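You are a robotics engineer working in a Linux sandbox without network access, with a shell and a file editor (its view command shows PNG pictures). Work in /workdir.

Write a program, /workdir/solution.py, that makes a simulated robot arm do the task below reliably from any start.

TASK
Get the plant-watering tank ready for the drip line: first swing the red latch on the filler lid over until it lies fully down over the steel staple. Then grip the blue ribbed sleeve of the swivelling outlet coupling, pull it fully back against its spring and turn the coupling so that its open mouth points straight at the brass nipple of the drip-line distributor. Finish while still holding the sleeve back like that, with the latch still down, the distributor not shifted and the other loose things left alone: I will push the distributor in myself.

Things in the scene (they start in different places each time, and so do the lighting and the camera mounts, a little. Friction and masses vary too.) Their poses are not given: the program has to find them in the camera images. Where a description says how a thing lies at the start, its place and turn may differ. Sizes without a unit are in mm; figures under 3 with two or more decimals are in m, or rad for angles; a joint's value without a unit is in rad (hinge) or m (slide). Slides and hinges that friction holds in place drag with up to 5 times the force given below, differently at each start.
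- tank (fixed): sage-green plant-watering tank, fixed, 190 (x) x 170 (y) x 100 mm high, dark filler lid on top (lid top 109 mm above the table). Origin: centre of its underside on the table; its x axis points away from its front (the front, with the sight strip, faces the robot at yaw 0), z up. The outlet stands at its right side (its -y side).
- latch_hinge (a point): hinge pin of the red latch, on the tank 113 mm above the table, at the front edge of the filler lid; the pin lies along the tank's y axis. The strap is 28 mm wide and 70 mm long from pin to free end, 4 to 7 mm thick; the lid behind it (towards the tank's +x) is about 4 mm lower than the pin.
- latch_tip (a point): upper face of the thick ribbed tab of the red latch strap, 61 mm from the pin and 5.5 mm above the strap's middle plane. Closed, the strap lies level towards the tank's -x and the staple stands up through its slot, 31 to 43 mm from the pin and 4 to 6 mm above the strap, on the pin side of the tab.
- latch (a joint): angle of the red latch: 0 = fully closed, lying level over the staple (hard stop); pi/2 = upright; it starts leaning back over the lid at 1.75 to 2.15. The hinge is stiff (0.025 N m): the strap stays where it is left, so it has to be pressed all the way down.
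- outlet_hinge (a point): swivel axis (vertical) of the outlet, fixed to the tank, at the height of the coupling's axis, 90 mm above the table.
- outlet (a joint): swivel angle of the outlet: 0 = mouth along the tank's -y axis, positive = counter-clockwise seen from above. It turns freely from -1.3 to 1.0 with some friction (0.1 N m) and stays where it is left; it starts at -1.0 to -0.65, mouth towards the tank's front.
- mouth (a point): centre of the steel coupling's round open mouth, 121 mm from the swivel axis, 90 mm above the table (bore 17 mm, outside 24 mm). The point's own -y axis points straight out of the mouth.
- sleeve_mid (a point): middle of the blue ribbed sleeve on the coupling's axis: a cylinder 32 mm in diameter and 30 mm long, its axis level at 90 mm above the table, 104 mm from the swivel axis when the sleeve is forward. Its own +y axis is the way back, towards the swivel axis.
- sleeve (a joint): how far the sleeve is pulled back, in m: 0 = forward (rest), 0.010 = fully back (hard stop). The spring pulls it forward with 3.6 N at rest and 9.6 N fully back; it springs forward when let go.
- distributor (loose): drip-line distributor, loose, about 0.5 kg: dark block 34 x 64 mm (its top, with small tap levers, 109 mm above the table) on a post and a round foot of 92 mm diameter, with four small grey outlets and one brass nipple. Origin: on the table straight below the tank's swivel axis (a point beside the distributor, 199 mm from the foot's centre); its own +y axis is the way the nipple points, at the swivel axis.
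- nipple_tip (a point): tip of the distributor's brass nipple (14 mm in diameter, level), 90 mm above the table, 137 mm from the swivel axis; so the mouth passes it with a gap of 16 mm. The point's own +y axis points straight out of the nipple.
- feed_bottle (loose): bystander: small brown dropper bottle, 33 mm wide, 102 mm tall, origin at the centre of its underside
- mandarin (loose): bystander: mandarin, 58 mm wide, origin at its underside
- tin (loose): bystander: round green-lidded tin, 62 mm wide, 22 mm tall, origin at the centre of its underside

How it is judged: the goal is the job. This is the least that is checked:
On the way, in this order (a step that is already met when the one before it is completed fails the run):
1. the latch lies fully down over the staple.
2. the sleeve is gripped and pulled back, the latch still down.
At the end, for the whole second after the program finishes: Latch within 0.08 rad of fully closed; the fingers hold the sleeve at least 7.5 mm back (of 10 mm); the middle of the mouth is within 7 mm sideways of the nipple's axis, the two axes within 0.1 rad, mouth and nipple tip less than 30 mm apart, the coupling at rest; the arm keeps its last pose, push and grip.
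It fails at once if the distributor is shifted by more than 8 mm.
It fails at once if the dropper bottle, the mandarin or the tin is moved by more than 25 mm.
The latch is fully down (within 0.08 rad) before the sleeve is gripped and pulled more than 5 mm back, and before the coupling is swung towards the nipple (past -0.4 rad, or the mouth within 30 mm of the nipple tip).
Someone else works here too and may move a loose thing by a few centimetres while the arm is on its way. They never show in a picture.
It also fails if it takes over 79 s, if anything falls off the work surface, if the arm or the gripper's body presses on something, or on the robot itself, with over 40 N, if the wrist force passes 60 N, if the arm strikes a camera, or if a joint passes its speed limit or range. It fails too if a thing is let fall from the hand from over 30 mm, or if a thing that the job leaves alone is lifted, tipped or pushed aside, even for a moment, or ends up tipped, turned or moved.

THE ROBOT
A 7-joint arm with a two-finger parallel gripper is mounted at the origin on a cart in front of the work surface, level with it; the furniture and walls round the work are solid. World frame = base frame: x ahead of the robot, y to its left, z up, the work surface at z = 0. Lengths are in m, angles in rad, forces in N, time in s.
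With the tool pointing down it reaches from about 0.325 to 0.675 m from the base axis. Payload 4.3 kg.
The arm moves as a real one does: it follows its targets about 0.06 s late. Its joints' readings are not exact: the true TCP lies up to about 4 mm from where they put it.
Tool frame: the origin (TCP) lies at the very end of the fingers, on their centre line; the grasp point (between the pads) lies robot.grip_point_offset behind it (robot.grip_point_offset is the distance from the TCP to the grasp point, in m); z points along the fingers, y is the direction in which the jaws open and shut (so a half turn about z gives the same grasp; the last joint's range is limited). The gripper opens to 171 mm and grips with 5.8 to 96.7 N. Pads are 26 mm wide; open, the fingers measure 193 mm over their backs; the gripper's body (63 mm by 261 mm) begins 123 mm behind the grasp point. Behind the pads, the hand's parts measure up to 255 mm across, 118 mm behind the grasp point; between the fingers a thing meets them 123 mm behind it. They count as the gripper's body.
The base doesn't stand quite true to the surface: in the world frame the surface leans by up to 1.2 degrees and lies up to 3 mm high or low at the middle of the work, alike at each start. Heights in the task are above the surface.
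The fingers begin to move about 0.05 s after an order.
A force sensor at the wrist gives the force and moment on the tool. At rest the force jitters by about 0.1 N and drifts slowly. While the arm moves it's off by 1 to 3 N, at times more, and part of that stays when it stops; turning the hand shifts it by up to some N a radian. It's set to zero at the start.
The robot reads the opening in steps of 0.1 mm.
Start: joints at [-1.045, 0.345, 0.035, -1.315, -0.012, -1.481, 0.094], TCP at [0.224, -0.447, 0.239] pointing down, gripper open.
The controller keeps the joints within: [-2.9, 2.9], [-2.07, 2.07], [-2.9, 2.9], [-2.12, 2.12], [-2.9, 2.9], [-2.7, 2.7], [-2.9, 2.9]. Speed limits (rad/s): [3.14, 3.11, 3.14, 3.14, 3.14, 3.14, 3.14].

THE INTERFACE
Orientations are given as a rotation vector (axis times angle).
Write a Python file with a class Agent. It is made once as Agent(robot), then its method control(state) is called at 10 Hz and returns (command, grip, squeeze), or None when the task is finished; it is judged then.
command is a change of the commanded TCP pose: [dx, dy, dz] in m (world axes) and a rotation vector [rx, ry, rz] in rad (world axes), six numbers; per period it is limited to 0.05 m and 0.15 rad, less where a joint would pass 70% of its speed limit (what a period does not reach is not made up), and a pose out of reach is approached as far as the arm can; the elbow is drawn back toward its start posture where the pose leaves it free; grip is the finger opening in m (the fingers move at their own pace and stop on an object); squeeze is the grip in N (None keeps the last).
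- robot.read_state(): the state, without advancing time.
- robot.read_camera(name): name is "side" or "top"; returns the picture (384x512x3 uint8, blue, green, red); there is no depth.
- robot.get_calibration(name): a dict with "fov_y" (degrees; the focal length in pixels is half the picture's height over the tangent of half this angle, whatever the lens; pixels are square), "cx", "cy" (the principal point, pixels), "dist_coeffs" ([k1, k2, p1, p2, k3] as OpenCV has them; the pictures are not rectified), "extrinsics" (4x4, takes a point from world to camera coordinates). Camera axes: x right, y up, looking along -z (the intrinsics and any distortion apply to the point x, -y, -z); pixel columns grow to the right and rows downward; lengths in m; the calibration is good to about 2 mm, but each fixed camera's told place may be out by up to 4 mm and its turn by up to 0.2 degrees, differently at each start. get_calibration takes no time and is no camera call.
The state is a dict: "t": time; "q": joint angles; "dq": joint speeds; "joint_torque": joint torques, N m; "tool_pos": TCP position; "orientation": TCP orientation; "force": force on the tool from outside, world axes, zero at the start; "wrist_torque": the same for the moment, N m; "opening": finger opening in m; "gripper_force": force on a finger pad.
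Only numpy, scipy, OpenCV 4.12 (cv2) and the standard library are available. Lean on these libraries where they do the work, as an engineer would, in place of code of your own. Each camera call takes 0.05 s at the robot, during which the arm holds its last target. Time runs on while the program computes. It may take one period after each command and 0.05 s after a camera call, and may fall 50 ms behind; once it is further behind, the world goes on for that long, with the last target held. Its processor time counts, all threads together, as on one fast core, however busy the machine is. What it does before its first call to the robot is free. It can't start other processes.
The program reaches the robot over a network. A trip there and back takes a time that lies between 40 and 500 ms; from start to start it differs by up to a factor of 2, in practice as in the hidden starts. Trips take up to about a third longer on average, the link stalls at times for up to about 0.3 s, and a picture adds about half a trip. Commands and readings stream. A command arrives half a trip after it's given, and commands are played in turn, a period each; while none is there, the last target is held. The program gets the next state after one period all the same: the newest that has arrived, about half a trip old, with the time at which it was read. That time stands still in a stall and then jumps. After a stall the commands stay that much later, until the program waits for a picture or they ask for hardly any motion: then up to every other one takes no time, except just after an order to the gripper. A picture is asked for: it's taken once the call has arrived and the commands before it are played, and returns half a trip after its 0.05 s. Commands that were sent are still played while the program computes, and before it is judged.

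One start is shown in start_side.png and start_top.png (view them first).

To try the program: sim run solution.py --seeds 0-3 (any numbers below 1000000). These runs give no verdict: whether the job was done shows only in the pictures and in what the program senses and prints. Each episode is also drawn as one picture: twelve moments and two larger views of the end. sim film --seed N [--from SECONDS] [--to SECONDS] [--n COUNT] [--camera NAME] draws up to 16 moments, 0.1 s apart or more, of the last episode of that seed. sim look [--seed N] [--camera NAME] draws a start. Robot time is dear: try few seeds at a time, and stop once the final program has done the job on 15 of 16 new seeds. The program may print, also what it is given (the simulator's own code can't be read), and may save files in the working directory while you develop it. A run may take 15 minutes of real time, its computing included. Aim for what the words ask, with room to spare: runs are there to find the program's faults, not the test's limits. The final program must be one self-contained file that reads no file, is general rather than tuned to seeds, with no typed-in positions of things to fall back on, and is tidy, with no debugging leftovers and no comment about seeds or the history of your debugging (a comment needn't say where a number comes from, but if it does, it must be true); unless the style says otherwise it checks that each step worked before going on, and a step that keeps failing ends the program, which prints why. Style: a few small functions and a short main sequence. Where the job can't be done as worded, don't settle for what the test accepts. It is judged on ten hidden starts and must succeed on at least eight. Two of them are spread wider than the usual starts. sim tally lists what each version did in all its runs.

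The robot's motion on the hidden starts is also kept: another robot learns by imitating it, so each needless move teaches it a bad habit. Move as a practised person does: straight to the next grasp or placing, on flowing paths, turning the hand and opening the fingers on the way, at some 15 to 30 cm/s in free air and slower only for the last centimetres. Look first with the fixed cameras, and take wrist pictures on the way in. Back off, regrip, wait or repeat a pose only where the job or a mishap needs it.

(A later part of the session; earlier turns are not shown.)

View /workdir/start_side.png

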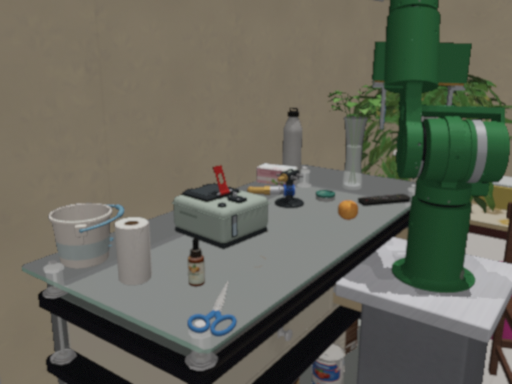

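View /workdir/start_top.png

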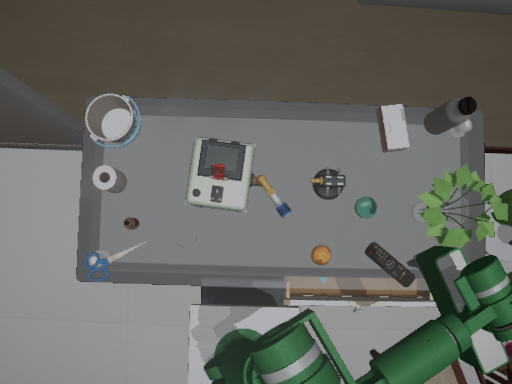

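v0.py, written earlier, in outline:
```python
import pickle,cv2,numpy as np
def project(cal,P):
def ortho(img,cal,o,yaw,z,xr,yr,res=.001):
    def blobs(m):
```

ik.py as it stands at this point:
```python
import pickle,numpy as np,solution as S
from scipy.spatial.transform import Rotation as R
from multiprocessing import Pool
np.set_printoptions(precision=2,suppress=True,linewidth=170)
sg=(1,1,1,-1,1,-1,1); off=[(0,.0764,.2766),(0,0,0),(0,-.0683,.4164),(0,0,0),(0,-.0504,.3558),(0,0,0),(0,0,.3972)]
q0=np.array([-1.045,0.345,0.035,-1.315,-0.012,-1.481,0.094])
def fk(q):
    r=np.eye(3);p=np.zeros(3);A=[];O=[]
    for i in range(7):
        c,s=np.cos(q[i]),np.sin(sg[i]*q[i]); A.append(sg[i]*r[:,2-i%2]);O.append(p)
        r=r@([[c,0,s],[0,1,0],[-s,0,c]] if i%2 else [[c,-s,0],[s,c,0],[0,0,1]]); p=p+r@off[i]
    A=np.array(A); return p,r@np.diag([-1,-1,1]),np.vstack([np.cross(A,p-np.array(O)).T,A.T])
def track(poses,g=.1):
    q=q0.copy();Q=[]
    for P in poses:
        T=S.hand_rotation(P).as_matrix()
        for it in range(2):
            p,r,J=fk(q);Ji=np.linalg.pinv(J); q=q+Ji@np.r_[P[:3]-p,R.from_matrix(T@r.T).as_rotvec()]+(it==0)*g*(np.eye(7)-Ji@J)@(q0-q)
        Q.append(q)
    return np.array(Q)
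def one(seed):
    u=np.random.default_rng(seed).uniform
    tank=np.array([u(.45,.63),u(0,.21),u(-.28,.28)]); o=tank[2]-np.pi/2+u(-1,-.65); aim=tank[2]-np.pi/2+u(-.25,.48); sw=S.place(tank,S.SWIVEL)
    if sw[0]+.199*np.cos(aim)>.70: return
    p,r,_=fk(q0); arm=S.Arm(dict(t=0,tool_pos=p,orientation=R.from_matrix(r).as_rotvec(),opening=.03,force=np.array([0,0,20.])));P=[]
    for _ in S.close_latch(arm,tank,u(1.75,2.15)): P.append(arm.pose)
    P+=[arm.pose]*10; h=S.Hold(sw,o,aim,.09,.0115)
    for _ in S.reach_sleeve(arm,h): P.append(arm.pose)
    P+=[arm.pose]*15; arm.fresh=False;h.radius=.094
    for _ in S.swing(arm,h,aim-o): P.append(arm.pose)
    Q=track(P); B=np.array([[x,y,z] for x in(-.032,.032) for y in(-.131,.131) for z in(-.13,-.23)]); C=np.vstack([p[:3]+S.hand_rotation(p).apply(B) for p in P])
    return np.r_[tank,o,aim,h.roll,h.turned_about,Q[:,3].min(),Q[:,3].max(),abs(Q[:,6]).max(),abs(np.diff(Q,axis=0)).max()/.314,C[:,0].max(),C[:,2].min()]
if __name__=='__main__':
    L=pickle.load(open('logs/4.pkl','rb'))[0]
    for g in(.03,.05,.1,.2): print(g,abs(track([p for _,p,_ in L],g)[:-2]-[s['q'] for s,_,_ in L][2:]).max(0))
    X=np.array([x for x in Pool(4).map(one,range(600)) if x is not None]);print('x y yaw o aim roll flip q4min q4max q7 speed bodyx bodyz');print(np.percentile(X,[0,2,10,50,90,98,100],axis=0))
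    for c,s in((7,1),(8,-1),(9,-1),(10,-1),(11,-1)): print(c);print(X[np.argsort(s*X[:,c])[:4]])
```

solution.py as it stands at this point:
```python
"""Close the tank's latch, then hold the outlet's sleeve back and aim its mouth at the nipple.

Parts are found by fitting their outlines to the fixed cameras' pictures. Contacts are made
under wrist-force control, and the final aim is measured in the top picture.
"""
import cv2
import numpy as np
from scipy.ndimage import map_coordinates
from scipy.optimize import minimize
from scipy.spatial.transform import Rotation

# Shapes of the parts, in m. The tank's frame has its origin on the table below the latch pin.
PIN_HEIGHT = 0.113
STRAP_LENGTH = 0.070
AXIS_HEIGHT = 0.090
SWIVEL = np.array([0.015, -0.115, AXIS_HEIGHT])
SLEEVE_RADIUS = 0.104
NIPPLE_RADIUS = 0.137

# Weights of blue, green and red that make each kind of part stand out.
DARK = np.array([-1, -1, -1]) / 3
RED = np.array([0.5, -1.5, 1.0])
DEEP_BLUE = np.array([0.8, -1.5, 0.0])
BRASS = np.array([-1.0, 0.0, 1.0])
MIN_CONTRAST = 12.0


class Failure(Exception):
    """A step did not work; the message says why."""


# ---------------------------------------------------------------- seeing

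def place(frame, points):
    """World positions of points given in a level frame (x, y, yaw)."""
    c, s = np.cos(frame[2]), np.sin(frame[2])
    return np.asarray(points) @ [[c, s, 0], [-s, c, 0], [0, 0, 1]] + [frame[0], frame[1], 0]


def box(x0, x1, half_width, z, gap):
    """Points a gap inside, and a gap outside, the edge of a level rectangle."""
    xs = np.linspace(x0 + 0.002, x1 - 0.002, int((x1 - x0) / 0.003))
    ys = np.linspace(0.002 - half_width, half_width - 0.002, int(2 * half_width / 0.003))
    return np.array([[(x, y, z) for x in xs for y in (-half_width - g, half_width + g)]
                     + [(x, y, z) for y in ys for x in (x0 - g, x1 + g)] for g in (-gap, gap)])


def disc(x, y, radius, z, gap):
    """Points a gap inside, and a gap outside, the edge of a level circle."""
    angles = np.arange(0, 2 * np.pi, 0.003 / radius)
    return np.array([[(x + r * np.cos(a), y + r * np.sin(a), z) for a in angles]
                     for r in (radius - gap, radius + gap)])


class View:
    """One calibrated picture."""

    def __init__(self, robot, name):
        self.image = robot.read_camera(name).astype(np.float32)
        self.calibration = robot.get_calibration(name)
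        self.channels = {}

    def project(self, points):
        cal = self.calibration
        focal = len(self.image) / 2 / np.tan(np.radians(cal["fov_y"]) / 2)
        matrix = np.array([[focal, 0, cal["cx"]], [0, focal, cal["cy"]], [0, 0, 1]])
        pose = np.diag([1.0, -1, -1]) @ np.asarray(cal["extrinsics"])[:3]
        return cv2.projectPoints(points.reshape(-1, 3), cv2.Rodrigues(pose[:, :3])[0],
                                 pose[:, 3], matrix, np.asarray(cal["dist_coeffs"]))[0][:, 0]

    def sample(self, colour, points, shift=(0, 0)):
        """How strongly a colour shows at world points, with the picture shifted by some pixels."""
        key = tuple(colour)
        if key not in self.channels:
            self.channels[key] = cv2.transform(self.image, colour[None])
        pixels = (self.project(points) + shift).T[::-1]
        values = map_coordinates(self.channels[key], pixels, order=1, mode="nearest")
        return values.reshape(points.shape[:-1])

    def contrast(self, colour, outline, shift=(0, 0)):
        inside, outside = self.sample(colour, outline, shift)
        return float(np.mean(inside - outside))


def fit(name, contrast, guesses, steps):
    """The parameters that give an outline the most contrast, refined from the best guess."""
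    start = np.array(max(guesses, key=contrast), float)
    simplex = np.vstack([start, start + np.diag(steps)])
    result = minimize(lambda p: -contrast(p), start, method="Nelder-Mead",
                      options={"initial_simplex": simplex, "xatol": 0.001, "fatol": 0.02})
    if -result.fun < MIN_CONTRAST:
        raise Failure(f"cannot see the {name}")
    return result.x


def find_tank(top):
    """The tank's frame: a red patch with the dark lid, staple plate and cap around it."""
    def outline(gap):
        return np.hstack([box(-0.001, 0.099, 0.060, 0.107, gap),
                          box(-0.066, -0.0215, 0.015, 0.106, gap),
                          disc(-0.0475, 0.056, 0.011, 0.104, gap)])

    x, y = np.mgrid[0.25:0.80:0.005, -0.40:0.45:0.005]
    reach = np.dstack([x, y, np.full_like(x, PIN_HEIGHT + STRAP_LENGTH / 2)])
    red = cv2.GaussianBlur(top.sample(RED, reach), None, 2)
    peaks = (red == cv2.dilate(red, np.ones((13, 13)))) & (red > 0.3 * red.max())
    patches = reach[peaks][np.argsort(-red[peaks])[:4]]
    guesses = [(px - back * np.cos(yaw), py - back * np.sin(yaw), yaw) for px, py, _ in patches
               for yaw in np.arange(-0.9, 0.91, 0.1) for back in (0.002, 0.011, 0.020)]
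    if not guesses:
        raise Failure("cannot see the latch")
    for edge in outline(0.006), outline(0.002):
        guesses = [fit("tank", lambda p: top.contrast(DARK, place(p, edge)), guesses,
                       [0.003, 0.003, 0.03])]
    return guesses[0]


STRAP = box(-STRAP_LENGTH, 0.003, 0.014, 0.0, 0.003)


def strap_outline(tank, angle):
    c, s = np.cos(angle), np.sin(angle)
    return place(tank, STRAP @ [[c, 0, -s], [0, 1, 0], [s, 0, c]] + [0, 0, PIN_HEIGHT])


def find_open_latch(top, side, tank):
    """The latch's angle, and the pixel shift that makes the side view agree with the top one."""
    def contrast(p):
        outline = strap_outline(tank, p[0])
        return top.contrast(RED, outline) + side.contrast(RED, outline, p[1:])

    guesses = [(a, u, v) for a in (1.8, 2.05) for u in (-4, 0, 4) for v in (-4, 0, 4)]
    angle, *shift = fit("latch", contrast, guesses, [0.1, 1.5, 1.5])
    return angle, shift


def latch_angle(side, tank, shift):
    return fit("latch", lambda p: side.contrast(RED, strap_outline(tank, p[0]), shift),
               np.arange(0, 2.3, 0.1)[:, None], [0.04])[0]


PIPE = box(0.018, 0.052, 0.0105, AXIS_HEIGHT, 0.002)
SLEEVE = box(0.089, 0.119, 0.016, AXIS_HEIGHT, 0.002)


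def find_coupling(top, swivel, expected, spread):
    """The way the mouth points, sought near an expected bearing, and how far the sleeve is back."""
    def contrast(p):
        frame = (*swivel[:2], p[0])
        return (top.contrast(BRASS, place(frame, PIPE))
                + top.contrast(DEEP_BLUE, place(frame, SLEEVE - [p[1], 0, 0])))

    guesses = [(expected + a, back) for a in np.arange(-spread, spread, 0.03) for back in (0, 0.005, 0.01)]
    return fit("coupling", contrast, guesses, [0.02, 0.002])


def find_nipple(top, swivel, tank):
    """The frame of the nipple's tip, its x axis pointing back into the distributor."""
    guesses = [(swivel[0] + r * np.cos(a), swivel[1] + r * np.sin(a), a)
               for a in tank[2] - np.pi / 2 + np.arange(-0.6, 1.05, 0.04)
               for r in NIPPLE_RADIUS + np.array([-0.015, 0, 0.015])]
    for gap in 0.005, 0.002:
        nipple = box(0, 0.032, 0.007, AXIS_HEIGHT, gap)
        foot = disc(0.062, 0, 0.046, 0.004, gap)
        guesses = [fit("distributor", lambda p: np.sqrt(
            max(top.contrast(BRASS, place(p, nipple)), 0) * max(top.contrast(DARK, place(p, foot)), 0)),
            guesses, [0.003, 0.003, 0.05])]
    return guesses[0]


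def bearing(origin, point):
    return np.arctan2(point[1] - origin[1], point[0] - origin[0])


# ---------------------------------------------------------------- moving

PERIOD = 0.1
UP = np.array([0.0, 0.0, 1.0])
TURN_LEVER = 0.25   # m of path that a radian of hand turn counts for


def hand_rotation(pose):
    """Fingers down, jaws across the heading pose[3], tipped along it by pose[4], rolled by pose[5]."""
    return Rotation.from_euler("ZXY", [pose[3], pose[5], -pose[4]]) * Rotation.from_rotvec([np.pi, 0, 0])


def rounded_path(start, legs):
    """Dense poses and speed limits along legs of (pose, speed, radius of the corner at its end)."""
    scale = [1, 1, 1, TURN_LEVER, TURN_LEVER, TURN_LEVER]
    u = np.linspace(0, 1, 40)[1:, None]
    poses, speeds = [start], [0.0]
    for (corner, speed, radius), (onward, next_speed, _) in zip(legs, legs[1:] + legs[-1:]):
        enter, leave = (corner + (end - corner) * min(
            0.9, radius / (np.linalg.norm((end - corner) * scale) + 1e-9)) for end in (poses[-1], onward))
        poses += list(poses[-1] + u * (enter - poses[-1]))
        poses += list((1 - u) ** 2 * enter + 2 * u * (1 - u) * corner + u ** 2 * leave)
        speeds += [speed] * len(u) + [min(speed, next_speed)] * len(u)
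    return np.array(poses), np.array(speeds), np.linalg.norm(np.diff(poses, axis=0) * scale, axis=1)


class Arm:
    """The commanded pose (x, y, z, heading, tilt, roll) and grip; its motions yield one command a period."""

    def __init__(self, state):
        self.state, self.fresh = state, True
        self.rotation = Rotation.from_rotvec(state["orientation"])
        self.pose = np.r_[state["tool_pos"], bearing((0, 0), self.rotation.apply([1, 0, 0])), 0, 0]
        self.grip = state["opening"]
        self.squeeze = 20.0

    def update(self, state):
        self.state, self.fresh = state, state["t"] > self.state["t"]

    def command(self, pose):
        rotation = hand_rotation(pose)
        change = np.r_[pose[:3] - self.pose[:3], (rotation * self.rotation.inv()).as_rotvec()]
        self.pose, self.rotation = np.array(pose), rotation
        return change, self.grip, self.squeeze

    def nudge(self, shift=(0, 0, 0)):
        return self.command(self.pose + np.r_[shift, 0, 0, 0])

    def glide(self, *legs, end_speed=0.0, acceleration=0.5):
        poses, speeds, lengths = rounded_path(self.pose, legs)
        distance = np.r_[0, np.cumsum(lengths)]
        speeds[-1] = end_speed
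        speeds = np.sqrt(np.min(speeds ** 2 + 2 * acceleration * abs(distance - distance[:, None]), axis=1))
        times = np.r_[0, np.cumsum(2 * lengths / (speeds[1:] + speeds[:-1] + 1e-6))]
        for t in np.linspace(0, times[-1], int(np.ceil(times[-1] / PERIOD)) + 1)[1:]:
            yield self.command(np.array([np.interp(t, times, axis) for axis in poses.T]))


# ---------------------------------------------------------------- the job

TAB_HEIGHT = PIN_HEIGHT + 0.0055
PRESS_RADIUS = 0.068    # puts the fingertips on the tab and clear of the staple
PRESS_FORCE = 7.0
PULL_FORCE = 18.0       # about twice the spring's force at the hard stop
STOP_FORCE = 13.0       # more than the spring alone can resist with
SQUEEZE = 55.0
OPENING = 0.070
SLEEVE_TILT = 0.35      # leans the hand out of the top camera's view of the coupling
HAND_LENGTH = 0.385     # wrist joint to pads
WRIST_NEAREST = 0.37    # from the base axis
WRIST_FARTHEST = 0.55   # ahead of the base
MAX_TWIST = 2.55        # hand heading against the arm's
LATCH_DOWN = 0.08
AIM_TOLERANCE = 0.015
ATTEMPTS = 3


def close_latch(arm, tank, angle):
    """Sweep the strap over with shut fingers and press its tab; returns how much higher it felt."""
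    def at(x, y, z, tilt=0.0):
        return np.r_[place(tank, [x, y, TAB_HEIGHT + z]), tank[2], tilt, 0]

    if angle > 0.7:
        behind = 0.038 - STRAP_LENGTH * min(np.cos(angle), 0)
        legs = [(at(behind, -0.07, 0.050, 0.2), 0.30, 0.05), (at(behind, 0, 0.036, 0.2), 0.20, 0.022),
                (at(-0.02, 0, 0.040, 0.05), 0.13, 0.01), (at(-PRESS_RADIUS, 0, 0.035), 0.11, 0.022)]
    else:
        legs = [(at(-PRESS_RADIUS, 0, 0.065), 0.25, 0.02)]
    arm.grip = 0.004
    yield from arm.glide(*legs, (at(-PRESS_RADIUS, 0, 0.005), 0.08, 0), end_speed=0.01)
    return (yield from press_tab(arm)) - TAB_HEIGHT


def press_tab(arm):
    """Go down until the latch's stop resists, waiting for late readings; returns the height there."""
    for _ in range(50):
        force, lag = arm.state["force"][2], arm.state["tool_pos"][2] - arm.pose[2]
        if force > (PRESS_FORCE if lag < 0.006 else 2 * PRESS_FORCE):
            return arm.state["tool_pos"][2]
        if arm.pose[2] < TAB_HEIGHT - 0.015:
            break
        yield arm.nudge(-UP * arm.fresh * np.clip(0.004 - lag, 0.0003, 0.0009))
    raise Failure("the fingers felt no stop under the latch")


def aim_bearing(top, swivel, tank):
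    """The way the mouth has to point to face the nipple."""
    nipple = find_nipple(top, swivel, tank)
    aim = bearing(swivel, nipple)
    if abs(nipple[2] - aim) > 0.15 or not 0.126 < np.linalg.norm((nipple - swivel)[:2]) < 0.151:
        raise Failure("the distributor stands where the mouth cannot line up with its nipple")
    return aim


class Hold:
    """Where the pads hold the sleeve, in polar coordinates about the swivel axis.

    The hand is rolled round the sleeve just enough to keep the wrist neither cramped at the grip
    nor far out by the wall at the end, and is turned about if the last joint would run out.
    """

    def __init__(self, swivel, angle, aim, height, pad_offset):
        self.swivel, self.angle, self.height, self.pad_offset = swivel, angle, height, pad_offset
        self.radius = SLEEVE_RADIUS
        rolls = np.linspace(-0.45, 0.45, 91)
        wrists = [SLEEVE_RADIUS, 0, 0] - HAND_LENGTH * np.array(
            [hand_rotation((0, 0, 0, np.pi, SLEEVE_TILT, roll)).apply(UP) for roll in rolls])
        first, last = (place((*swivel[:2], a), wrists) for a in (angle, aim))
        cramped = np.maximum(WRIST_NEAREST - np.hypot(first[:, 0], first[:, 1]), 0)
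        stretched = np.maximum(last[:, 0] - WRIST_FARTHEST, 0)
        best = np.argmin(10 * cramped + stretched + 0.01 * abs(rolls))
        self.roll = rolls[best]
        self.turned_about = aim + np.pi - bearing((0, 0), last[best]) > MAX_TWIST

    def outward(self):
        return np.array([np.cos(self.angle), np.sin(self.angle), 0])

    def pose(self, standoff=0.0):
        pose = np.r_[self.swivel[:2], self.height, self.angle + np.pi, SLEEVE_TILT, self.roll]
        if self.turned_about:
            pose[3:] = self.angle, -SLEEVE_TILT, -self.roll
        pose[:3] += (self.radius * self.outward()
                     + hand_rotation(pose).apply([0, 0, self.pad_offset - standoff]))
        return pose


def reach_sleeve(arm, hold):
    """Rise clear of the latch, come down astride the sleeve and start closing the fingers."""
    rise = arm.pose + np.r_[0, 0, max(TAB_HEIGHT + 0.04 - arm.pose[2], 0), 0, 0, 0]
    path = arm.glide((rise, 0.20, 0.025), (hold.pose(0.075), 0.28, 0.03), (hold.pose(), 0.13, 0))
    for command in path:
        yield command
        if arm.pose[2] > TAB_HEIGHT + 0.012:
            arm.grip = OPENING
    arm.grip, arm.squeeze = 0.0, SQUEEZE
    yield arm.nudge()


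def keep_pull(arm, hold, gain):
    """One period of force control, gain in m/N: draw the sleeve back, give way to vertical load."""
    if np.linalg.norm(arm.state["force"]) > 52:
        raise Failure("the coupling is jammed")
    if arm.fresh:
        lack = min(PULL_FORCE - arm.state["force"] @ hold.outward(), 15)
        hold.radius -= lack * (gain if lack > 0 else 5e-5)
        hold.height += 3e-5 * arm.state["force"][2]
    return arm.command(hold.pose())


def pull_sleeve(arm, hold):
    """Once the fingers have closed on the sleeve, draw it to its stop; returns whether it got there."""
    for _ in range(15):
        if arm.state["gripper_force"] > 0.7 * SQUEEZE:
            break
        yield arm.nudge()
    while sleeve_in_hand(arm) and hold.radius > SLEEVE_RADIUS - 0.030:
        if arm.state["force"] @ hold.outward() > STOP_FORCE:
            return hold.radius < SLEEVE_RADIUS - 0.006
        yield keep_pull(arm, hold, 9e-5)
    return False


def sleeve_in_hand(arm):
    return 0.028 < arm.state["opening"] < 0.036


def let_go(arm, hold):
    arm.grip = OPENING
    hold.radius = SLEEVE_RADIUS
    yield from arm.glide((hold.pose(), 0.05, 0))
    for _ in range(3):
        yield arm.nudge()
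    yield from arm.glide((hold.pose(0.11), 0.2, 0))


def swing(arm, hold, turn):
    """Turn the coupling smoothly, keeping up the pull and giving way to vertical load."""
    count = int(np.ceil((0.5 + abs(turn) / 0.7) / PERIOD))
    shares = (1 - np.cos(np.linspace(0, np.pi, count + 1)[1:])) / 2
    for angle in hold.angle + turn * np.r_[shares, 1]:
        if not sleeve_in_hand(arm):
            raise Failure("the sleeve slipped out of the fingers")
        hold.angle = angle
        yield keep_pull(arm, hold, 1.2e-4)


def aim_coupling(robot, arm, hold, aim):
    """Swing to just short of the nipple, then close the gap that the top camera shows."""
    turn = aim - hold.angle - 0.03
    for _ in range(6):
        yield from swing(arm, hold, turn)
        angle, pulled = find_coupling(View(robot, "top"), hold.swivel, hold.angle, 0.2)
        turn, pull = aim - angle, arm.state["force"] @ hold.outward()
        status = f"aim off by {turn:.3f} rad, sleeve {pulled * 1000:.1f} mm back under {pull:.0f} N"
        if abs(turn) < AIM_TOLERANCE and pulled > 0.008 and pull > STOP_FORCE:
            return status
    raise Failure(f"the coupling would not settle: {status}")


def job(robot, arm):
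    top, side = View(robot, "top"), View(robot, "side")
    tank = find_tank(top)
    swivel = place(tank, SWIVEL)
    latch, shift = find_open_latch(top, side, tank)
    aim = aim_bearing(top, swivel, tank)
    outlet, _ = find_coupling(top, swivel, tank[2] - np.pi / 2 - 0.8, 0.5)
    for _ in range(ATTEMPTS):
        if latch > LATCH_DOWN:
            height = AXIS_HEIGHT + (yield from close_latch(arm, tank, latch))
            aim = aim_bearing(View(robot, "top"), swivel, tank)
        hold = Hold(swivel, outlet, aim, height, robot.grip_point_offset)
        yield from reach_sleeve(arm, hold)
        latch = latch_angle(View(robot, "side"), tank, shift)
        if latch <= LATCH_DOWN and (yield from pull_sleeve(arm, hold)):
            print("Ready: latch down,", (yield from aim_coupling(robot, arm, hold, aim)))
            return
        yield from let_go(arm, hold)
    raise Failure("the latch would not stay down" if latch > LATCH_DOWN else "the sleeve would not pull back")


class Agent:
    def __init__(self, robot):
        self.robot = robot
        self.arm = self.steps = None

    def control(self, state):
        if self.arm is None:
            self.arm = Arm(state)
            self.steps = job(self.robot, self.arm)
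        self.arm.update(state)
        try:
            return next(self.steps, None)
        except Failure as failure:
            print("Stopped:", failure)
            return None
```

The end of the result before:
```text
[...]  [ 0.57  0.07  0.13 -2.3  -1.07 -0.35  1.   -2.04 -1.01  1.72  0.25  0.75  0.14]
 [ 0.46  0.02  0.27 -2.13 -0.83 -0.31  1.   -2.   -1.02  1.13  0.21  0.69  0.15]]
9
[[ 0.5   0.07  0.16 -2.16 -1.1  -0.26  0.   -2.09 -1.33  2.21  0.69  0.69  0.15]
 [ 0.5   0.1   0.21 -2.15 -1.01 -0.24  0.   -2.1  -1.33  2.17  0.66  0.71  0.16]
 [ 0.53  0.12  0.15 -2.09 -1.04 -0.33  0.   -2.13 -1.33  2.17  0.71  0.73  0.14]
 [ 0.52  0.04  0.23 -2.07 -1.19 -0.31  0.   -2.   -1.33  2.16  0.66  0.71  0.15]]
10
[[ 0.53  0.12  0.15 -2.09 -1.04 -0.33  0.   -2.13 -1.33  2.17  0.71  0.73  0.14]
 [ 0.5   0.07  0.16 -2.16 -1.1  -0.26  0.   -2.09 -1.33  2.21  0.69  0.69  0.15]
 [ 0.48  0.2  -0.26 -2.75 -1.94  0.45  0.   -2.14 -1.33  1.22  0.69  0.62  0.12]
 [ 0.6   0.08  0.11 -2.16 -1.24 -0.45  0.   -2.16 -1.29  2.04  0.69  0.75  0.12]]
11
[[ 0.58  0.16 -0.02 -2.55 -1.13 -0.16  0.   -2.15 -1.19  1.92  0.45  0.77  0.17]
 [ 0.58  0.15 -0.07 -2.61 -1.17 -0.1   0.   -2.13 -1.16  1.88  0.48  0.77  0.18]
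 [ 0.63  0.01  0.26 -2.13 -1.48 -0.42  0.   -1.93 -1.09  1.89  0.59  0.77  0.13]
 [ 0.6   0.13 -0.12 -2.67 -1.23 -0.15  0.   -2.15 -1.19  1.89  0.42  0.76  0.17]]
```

```bash
cd /workdir; python3 - <<'E'
from ik import *
import v0
for d in v0.D[:5]:
  out=[]
  for z,y in((-.7,.95),(-.8,.95),(0,-.1)):
    xs=np.arange(.7 if z==0 else .6,.95,.002); g=S.map_coordinates(d['top'][...,0].astype(float),v0.project(d['top_cal'],np.c_[xs,0*xs+y,0*xs+z]).T[::-1],order=1); out.append(xs[np.argmin(np.diff(g))].round(3))
  print(out)
def track(poses,g,w,mode):
    q=q0.copy();Q=[]
    for P in poses:
        T=S.hand_rotation(P).as_matrix()
        for it in range(2):
            p,r,J=fk(q);Ji=np.linalg.pinv(J); n=(np.eye(7)-Ji@J)@(w*(q0-q))
            n=g*n if mode==0 else n*min(1,g*.2/(np.linalg.norm(n)+1e-9))
            q=q+Ji@np.r_[P[:3]-p,R.from_matrix(T@r.T).as_rotvec()]+(it==0)*n
        Q.append(q)
    return np.array(Q)
for k in(2,4):
  L=pickle.load(open(f'logs/{k}.pkl','rb'))[0]
  for w in(np.ones(7),np.eye(7)[2],np.r_[0,np.ones(5),0],np.r_[0,0,1,0,1,0,0]):
    print(k,w,np.array([abs(track([p for _,p,_ in L],g,w,m)[:-2]-[s['q'] for s,_,_ in L][2:]).max() for m in(0,1) for g in(0,.01,.05,.1,.2)]))
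E
```

```text
[np.float64(0.71), np.float64(0.726), np.float64(0.702)]
[np.float64(0.702), np.float64(0.716), np.float64(0.75)]
[np.float64(0.71), np.float64(0.726), np.float64(0.758)]
[np.float64(0.704), np.float64(0.718), np.float64(0.754)]
[np.float64(0.702), np.float64(0.716), np.float64(0.75)]
2 [1. 1. 1. 1. 1. 1. 1.] [0.53 0.52 0.52 0.57 0.59 0.53 0.51 0.6  0.6  0.6 ]
2 [0. 0. 1. 0. 0. 0. 0.] [0.53 0.4  0.16 0.14 0.16 0.53 0.44 0.15 0.16 0.3 ]
2 [0. 1. 1. 1. 1. 1. 0.] [0.53 0.37 0.14 0.15 0.25 0.53 0.44 0.14 0.21 0.35]
2 [0 0 1 0 1 0 0] [0.53 0.39 0.16 0.19 0.23 0.53 0.44 0.23 0.25 0.33]
4 [1. 1. 1. 1. 1. 1. 1.] [0.49 0.49 0.67 0.79 0.86 0.49 0.51 0.63 0.85 0.91]
4 [0. 0. 1. 0. 0. 0. 0.] [0.49 0.38 0.2  0.22 0.27 0.49 0.4  0.26 0.28 0.3 ]
4 [0. 1. 1. 1. 1. 1. 0.] [0.49 0.35 0.11 0.13 0.24 0.49 0.4  0.16 0.21 0.35]
4 [0 0 1 0 1 0 0] [0.49 0.38 0.26 0.32 0.37 0.49 0.4  0.28 0.39 0.39]
```

```bash
cd /workdir; python3 - <<'E'
s=open('move.py').read()
def cut(s,a,b,new): i=s.index(a); j=s.index(b,i); return s[:i]+new+s[j:]
s=cut(s,'class Hold','    def outward','''def choose_lean(swivel, angle, aim):
    """Tilt and roll of the hand on the sleeve, and whether to turn it about for the last joint's sake.

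    Tilting away from the tank lets the top camera see the sleeve, but the elbow must not be
    cramped at the grip, nor the gripper's body near the back wall at the end of the swing.
    """
    tilt, roll = np.mgrid[0.22:0.34:7j, -0.42:0.42:43j].reshape(2, -1)
    hands = hand_rotation(np.full_like(tilt, np.pi), tilt, roll)

    def where(point, turn):
        return place((*swivel[:2], turn), hands.apply(point) + [SLEEVE_RADIUS - 0.005, 0, AXIS_HEIGHT])

    cramped = MIN_WRIST_REACH - np.linalg.norm(where(WRIST, angle) - SHOULDER, axis=1)
    too_far = np.max([where(corner, aim)[:, 0] for corner in BODY_CORNERS], axis=0) - MAX_BODY_X
    best = np.argmin(100 * (cramped.clip(0) + too_far.clip(0)) + roll ** 2 - tilt)
    return tilt[best], roll[best], aim + np.pi - bearing((0, 0), where(WRIST, aim)[best]) > MAX_TWIST


class Hold:
    """Where the pads hold the sleeve, in polar coordinates about the swivel axis."""

    def __init__(self, swivel, angle, aim, height, pad_offset):
        self.swivel, self.angle, self.height, self.pad_offset = swivel, angle, height, pad_offset
        self.radius = SLEEVE_RADIUS
        self.tilt, self.roll, self.turned_about = choose_lean(swivel, angle, aim)

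''')
s=s.replace('np.pi, SLEEVE_TILT, self.roll','np.pi, self.tilt, self.roll').replace('-SLEEVE_TILT','-self.tilt')
s=cut(s,'SLEEVE_TILT =','LATCH_DOWN =','')
s=cut(s,'def hand_rotation','def rounded_path','''def hand_rotation(heading, tilt, roll):
    """Fingers down, jaws across the heading; the fingers are tilted towards it and rolled about it."""
    return Rotation.from_euler("ZXY", np.transpose([heading, roll + np.pi, tilt]))


''')
s=s.replace('hand_rotation(pose)','hand_rotation(*pose[3:])')
s=cut(s,'TURN_LEVER =','\n\ndef hand_rot','''TURN_LEVER = 0.25       # m of path that a radian of hand turn counts for
SHOULDER = np.array([0.0, 0.0, 0.277])
WRIST = np.array([0.0, 0.0, -0.386])    # this and the corners: from the pads, in the hand's frame
BODY_CORNERS = [(x, y, z) for x in (-0.032, 0.032) for y in (-0.131, 0.131) for z in (-0.118, -0.22)]
MIN_WRIST_REACH = 0.408
MAX_BODY_X = 0.725
MAX_TWIST = 2.5         # the hand's heading against the arm's
''')
open('move.py','w').write(s)
E
cat see.py move.py > solution.py; sed -i 's/g=.1)/g=.06)/; s/@(q0-q)/@((q0-q)*[0,1,1,1,1,1,0])/; /for g in(/d' ik.py; OMP_NUM_THREADS=1 python3 ik.py; python3 -c "
from solution import *
print((hand_rotation(.7,.3,-.2)*(Rotation.from_euler('ZXY',[.7,-.2,-.3])*Rotation.from_rotvec([np.pi,0,0])).inv()).magnitude())"
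```

```text
2.210938927265485e-16
multiprocessing.pool.RemoteTraceback: 
"""
Traceback (most recent call last):
  File "/workdir/ik.py", line 31, in one
    Q=track(P); B=np.array([[x,y,z] for x in(-.032,.032) for y in(-.131,.131) for z in(-.13,-.23)]); C=np.vstack([p[:3]+S.hand_rotation(p).apply(B) for p in P])
  File "/workdir/ik.py", line 16, in track
    T=S.hand_rotation(P).as_matrix()
      ~~~~~~~~~~~~~~~^^^
TypeError: hand_rotation() missing 2 required positional arguments: 'tilt' and 'roll'
"""

The above exception was the direct cause of the following exception:

Traceback (most recent call last):
  File "/workdir/ik.py", line 35, in <module>
    X=np.array([x for x in Pool(4).map(one,range(600)) if x is not None]);print('x y yaw o aim roll flip q4min q4max q7 speed bodyx bodyz');print(np.percentile(X,[0,2,10,50,90,98,100],axis=0))
                           ~~~~~~~~~~~^^^^^^^^^^^^^^^^
TypeError: hand_rotation() missing 2 required positional arguments: 'tilt' and 'roll'
```

```bash
cd /workdir; sed -i 's/hand_rotation(P)/hand_rotation(*P[3:])/; s/hand_rotation(p)/hand_rotation(*p[3:])/; s/C\[:,2\].min()\]/C[:,2].min(),h.tilt,len(P)-np.argmin(Q[:,3])]/' ik.py; OMP_NUM_THREADS=1 python3 ik.py
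```

```text
x y yaw o aim roll flip q4min q4max q7 speed bodyx bodyz
[[ 0.45  0.   -0.28 -2.83 -2.05 -0.42  0.   -2.11 -1.33  1.09  0.19  0.56  0.13  0.22 14.  ]
 [ 0.45  0.   -0.27 -2.77 -1.98 -0.42  0.   -2.08 -1.33  1.45  0.21  0.58  0.13  0.22 16.  ]
 [ 0.47  0.02 -0.23 -2.66 -1.8  -0.4   0.   -2.02 -1.33  1.67  0.41  0.63  0.14  0.22 20.  ]
 [ 0.54  0.11 -0.02 -2.41 -1.46  0.    0.   -1.95 -1.24  1.98  0.56  0.71  0.18  0.34 38.  ]
 [ 0.61  0.19  0.21 -2.14 -1.16  0.14  0.   -1.79 -1.09  2.31  0.64  0.73  0.19  0.34 49.1 ]
 [ 0.63  0.21  0.27 -2.03 -0.98  0.34  1.   -1.7  -1.02  2.39  0.67  0.75  0.19  0.34 71.  ]
 [ 0.63  0.21  0.28 -1.98 -0.83  0.42  1.   -1.6  -0.89  2.49  0.69  0.76  0.2   0.34 99.  ]]
7
[[ 0.6   0.13 -0.12 -2.67 -1.23 -0.42  0.   -2.11 -1.22  2.3   0.68  0.72  0.14  0.22 45.  ]
 [ 0.62  0.06 -0.14 -2.63 -1.38 -0.42  0.   -2.1  -1.21  2.24  0.59  0.72  0.13  0.24 44.  ]
 [ 0.6   0.12 -0.08 -2.55 -1.18 -0.38  0.   -2.1  -1.26  2.33  0.55  0.74  0.14  0.22 45.  ]
 [ 0.58  0.15 -0.07 -2.61 -1.17 -0.34  0.   -2.1  -1.26  2.28  0.56  0.73  0.15  0.22 45.  ]]
8
[[ 0.5   0.    0.17 -2.28 -0.95 -0.24  1.   -1.89 -0.89  1.37  0.2   0.72  0.16  0.34 27.  ]
 [ 0.46  0.02  0.27 -2.13 -0.83 -0.12  1.   -1.88 -0.89  1.28  0.21  0.72  0.17  0.34 87.  ]
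 [ 0.5   0.01  0.18 -2.11 -1.2  -0.02  0.   -1.79 -0.92  2.25  0.54  0.72  0.19  0.34 69.  ]
 [ 0.56  0.    0.06 -2.19 -1.5  -0.04  0.   -1.63 -0.96  2.02  0.5   0.72  0.19  0.34 47.  ]]
9
[[ 0.56  0.03  0.23 -2.14 -1.32 -0.42  0.   -1.93 -1.25  2.49  0.68  0.72  0.13  0.34 44.  ]
 [ 0.53  0.12  0.15 -2.09 -1.04 -0.32  0.   -1.97 -1.29  2.48  0.56  0.72  0.15  0.26 38.  ]
 [ 0.56  0.06  0.18 -2.19 -1.21 -0.42  0.   -2.01 -1.33  2.47  0.42  0.72  0.14  0.22 42.  ]
 [ 0.57  0.08  0.17 -2.34 -1.1  -0.38  0.   -2.04 -1.29  2.44  0.42  0.74  0.14  0.22 44.  ]]
10
[[ 0.46  0.14 -0.27 -2.68 -1.57  0.42  0.   -1.97 -1.21  1.67  0.69  0.66  0.13  0.32 52.  ]
 [ 0.6   0.13 -0.12 -2.67 -1.23 -0.42  0.   -2.11 -1.22  2.3   0.68  0.72  0.14  0.22 45.  ]
 [ 0.58  0.08  0.23 -2.03 -1.45 -0.4   0.   -1.87 -1.33  2.34  0.68  0.72  0.13  0.34 42.  ]
 [ 0.56  0.03  0.23 -2.14 -1.32 -0.42  0.   -1.93 -1.25  2.49  0.68  0.72  0.13  0.34 44.  ]]
11
[[ 0.63  0.01  0.26 -2.13 -1.48 -0.42  0.   -1.76 -1.04  2.19  0.43  0.76  0.14  0.22 39.  ]
 [ 0.62  0.04  0.27 -2.02 -1.44 -0.42  0.   -1.76 -1.15  2.22  0.48  0.76  0.14  0.22 38.  ]
 [ 0.61  0.05  0.18 -2.32 -1.33 -0.42  0.   -1.94 -1.22  2.27  0.37  0.76  0.14  0.22 43.  ]
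 [ 0.62  0.15  0.11 -2.43 -1.32 -0.42  0.   -2.   -1.18  2.13  0.51  0.76  0.14  0.22 43.  ]]
```

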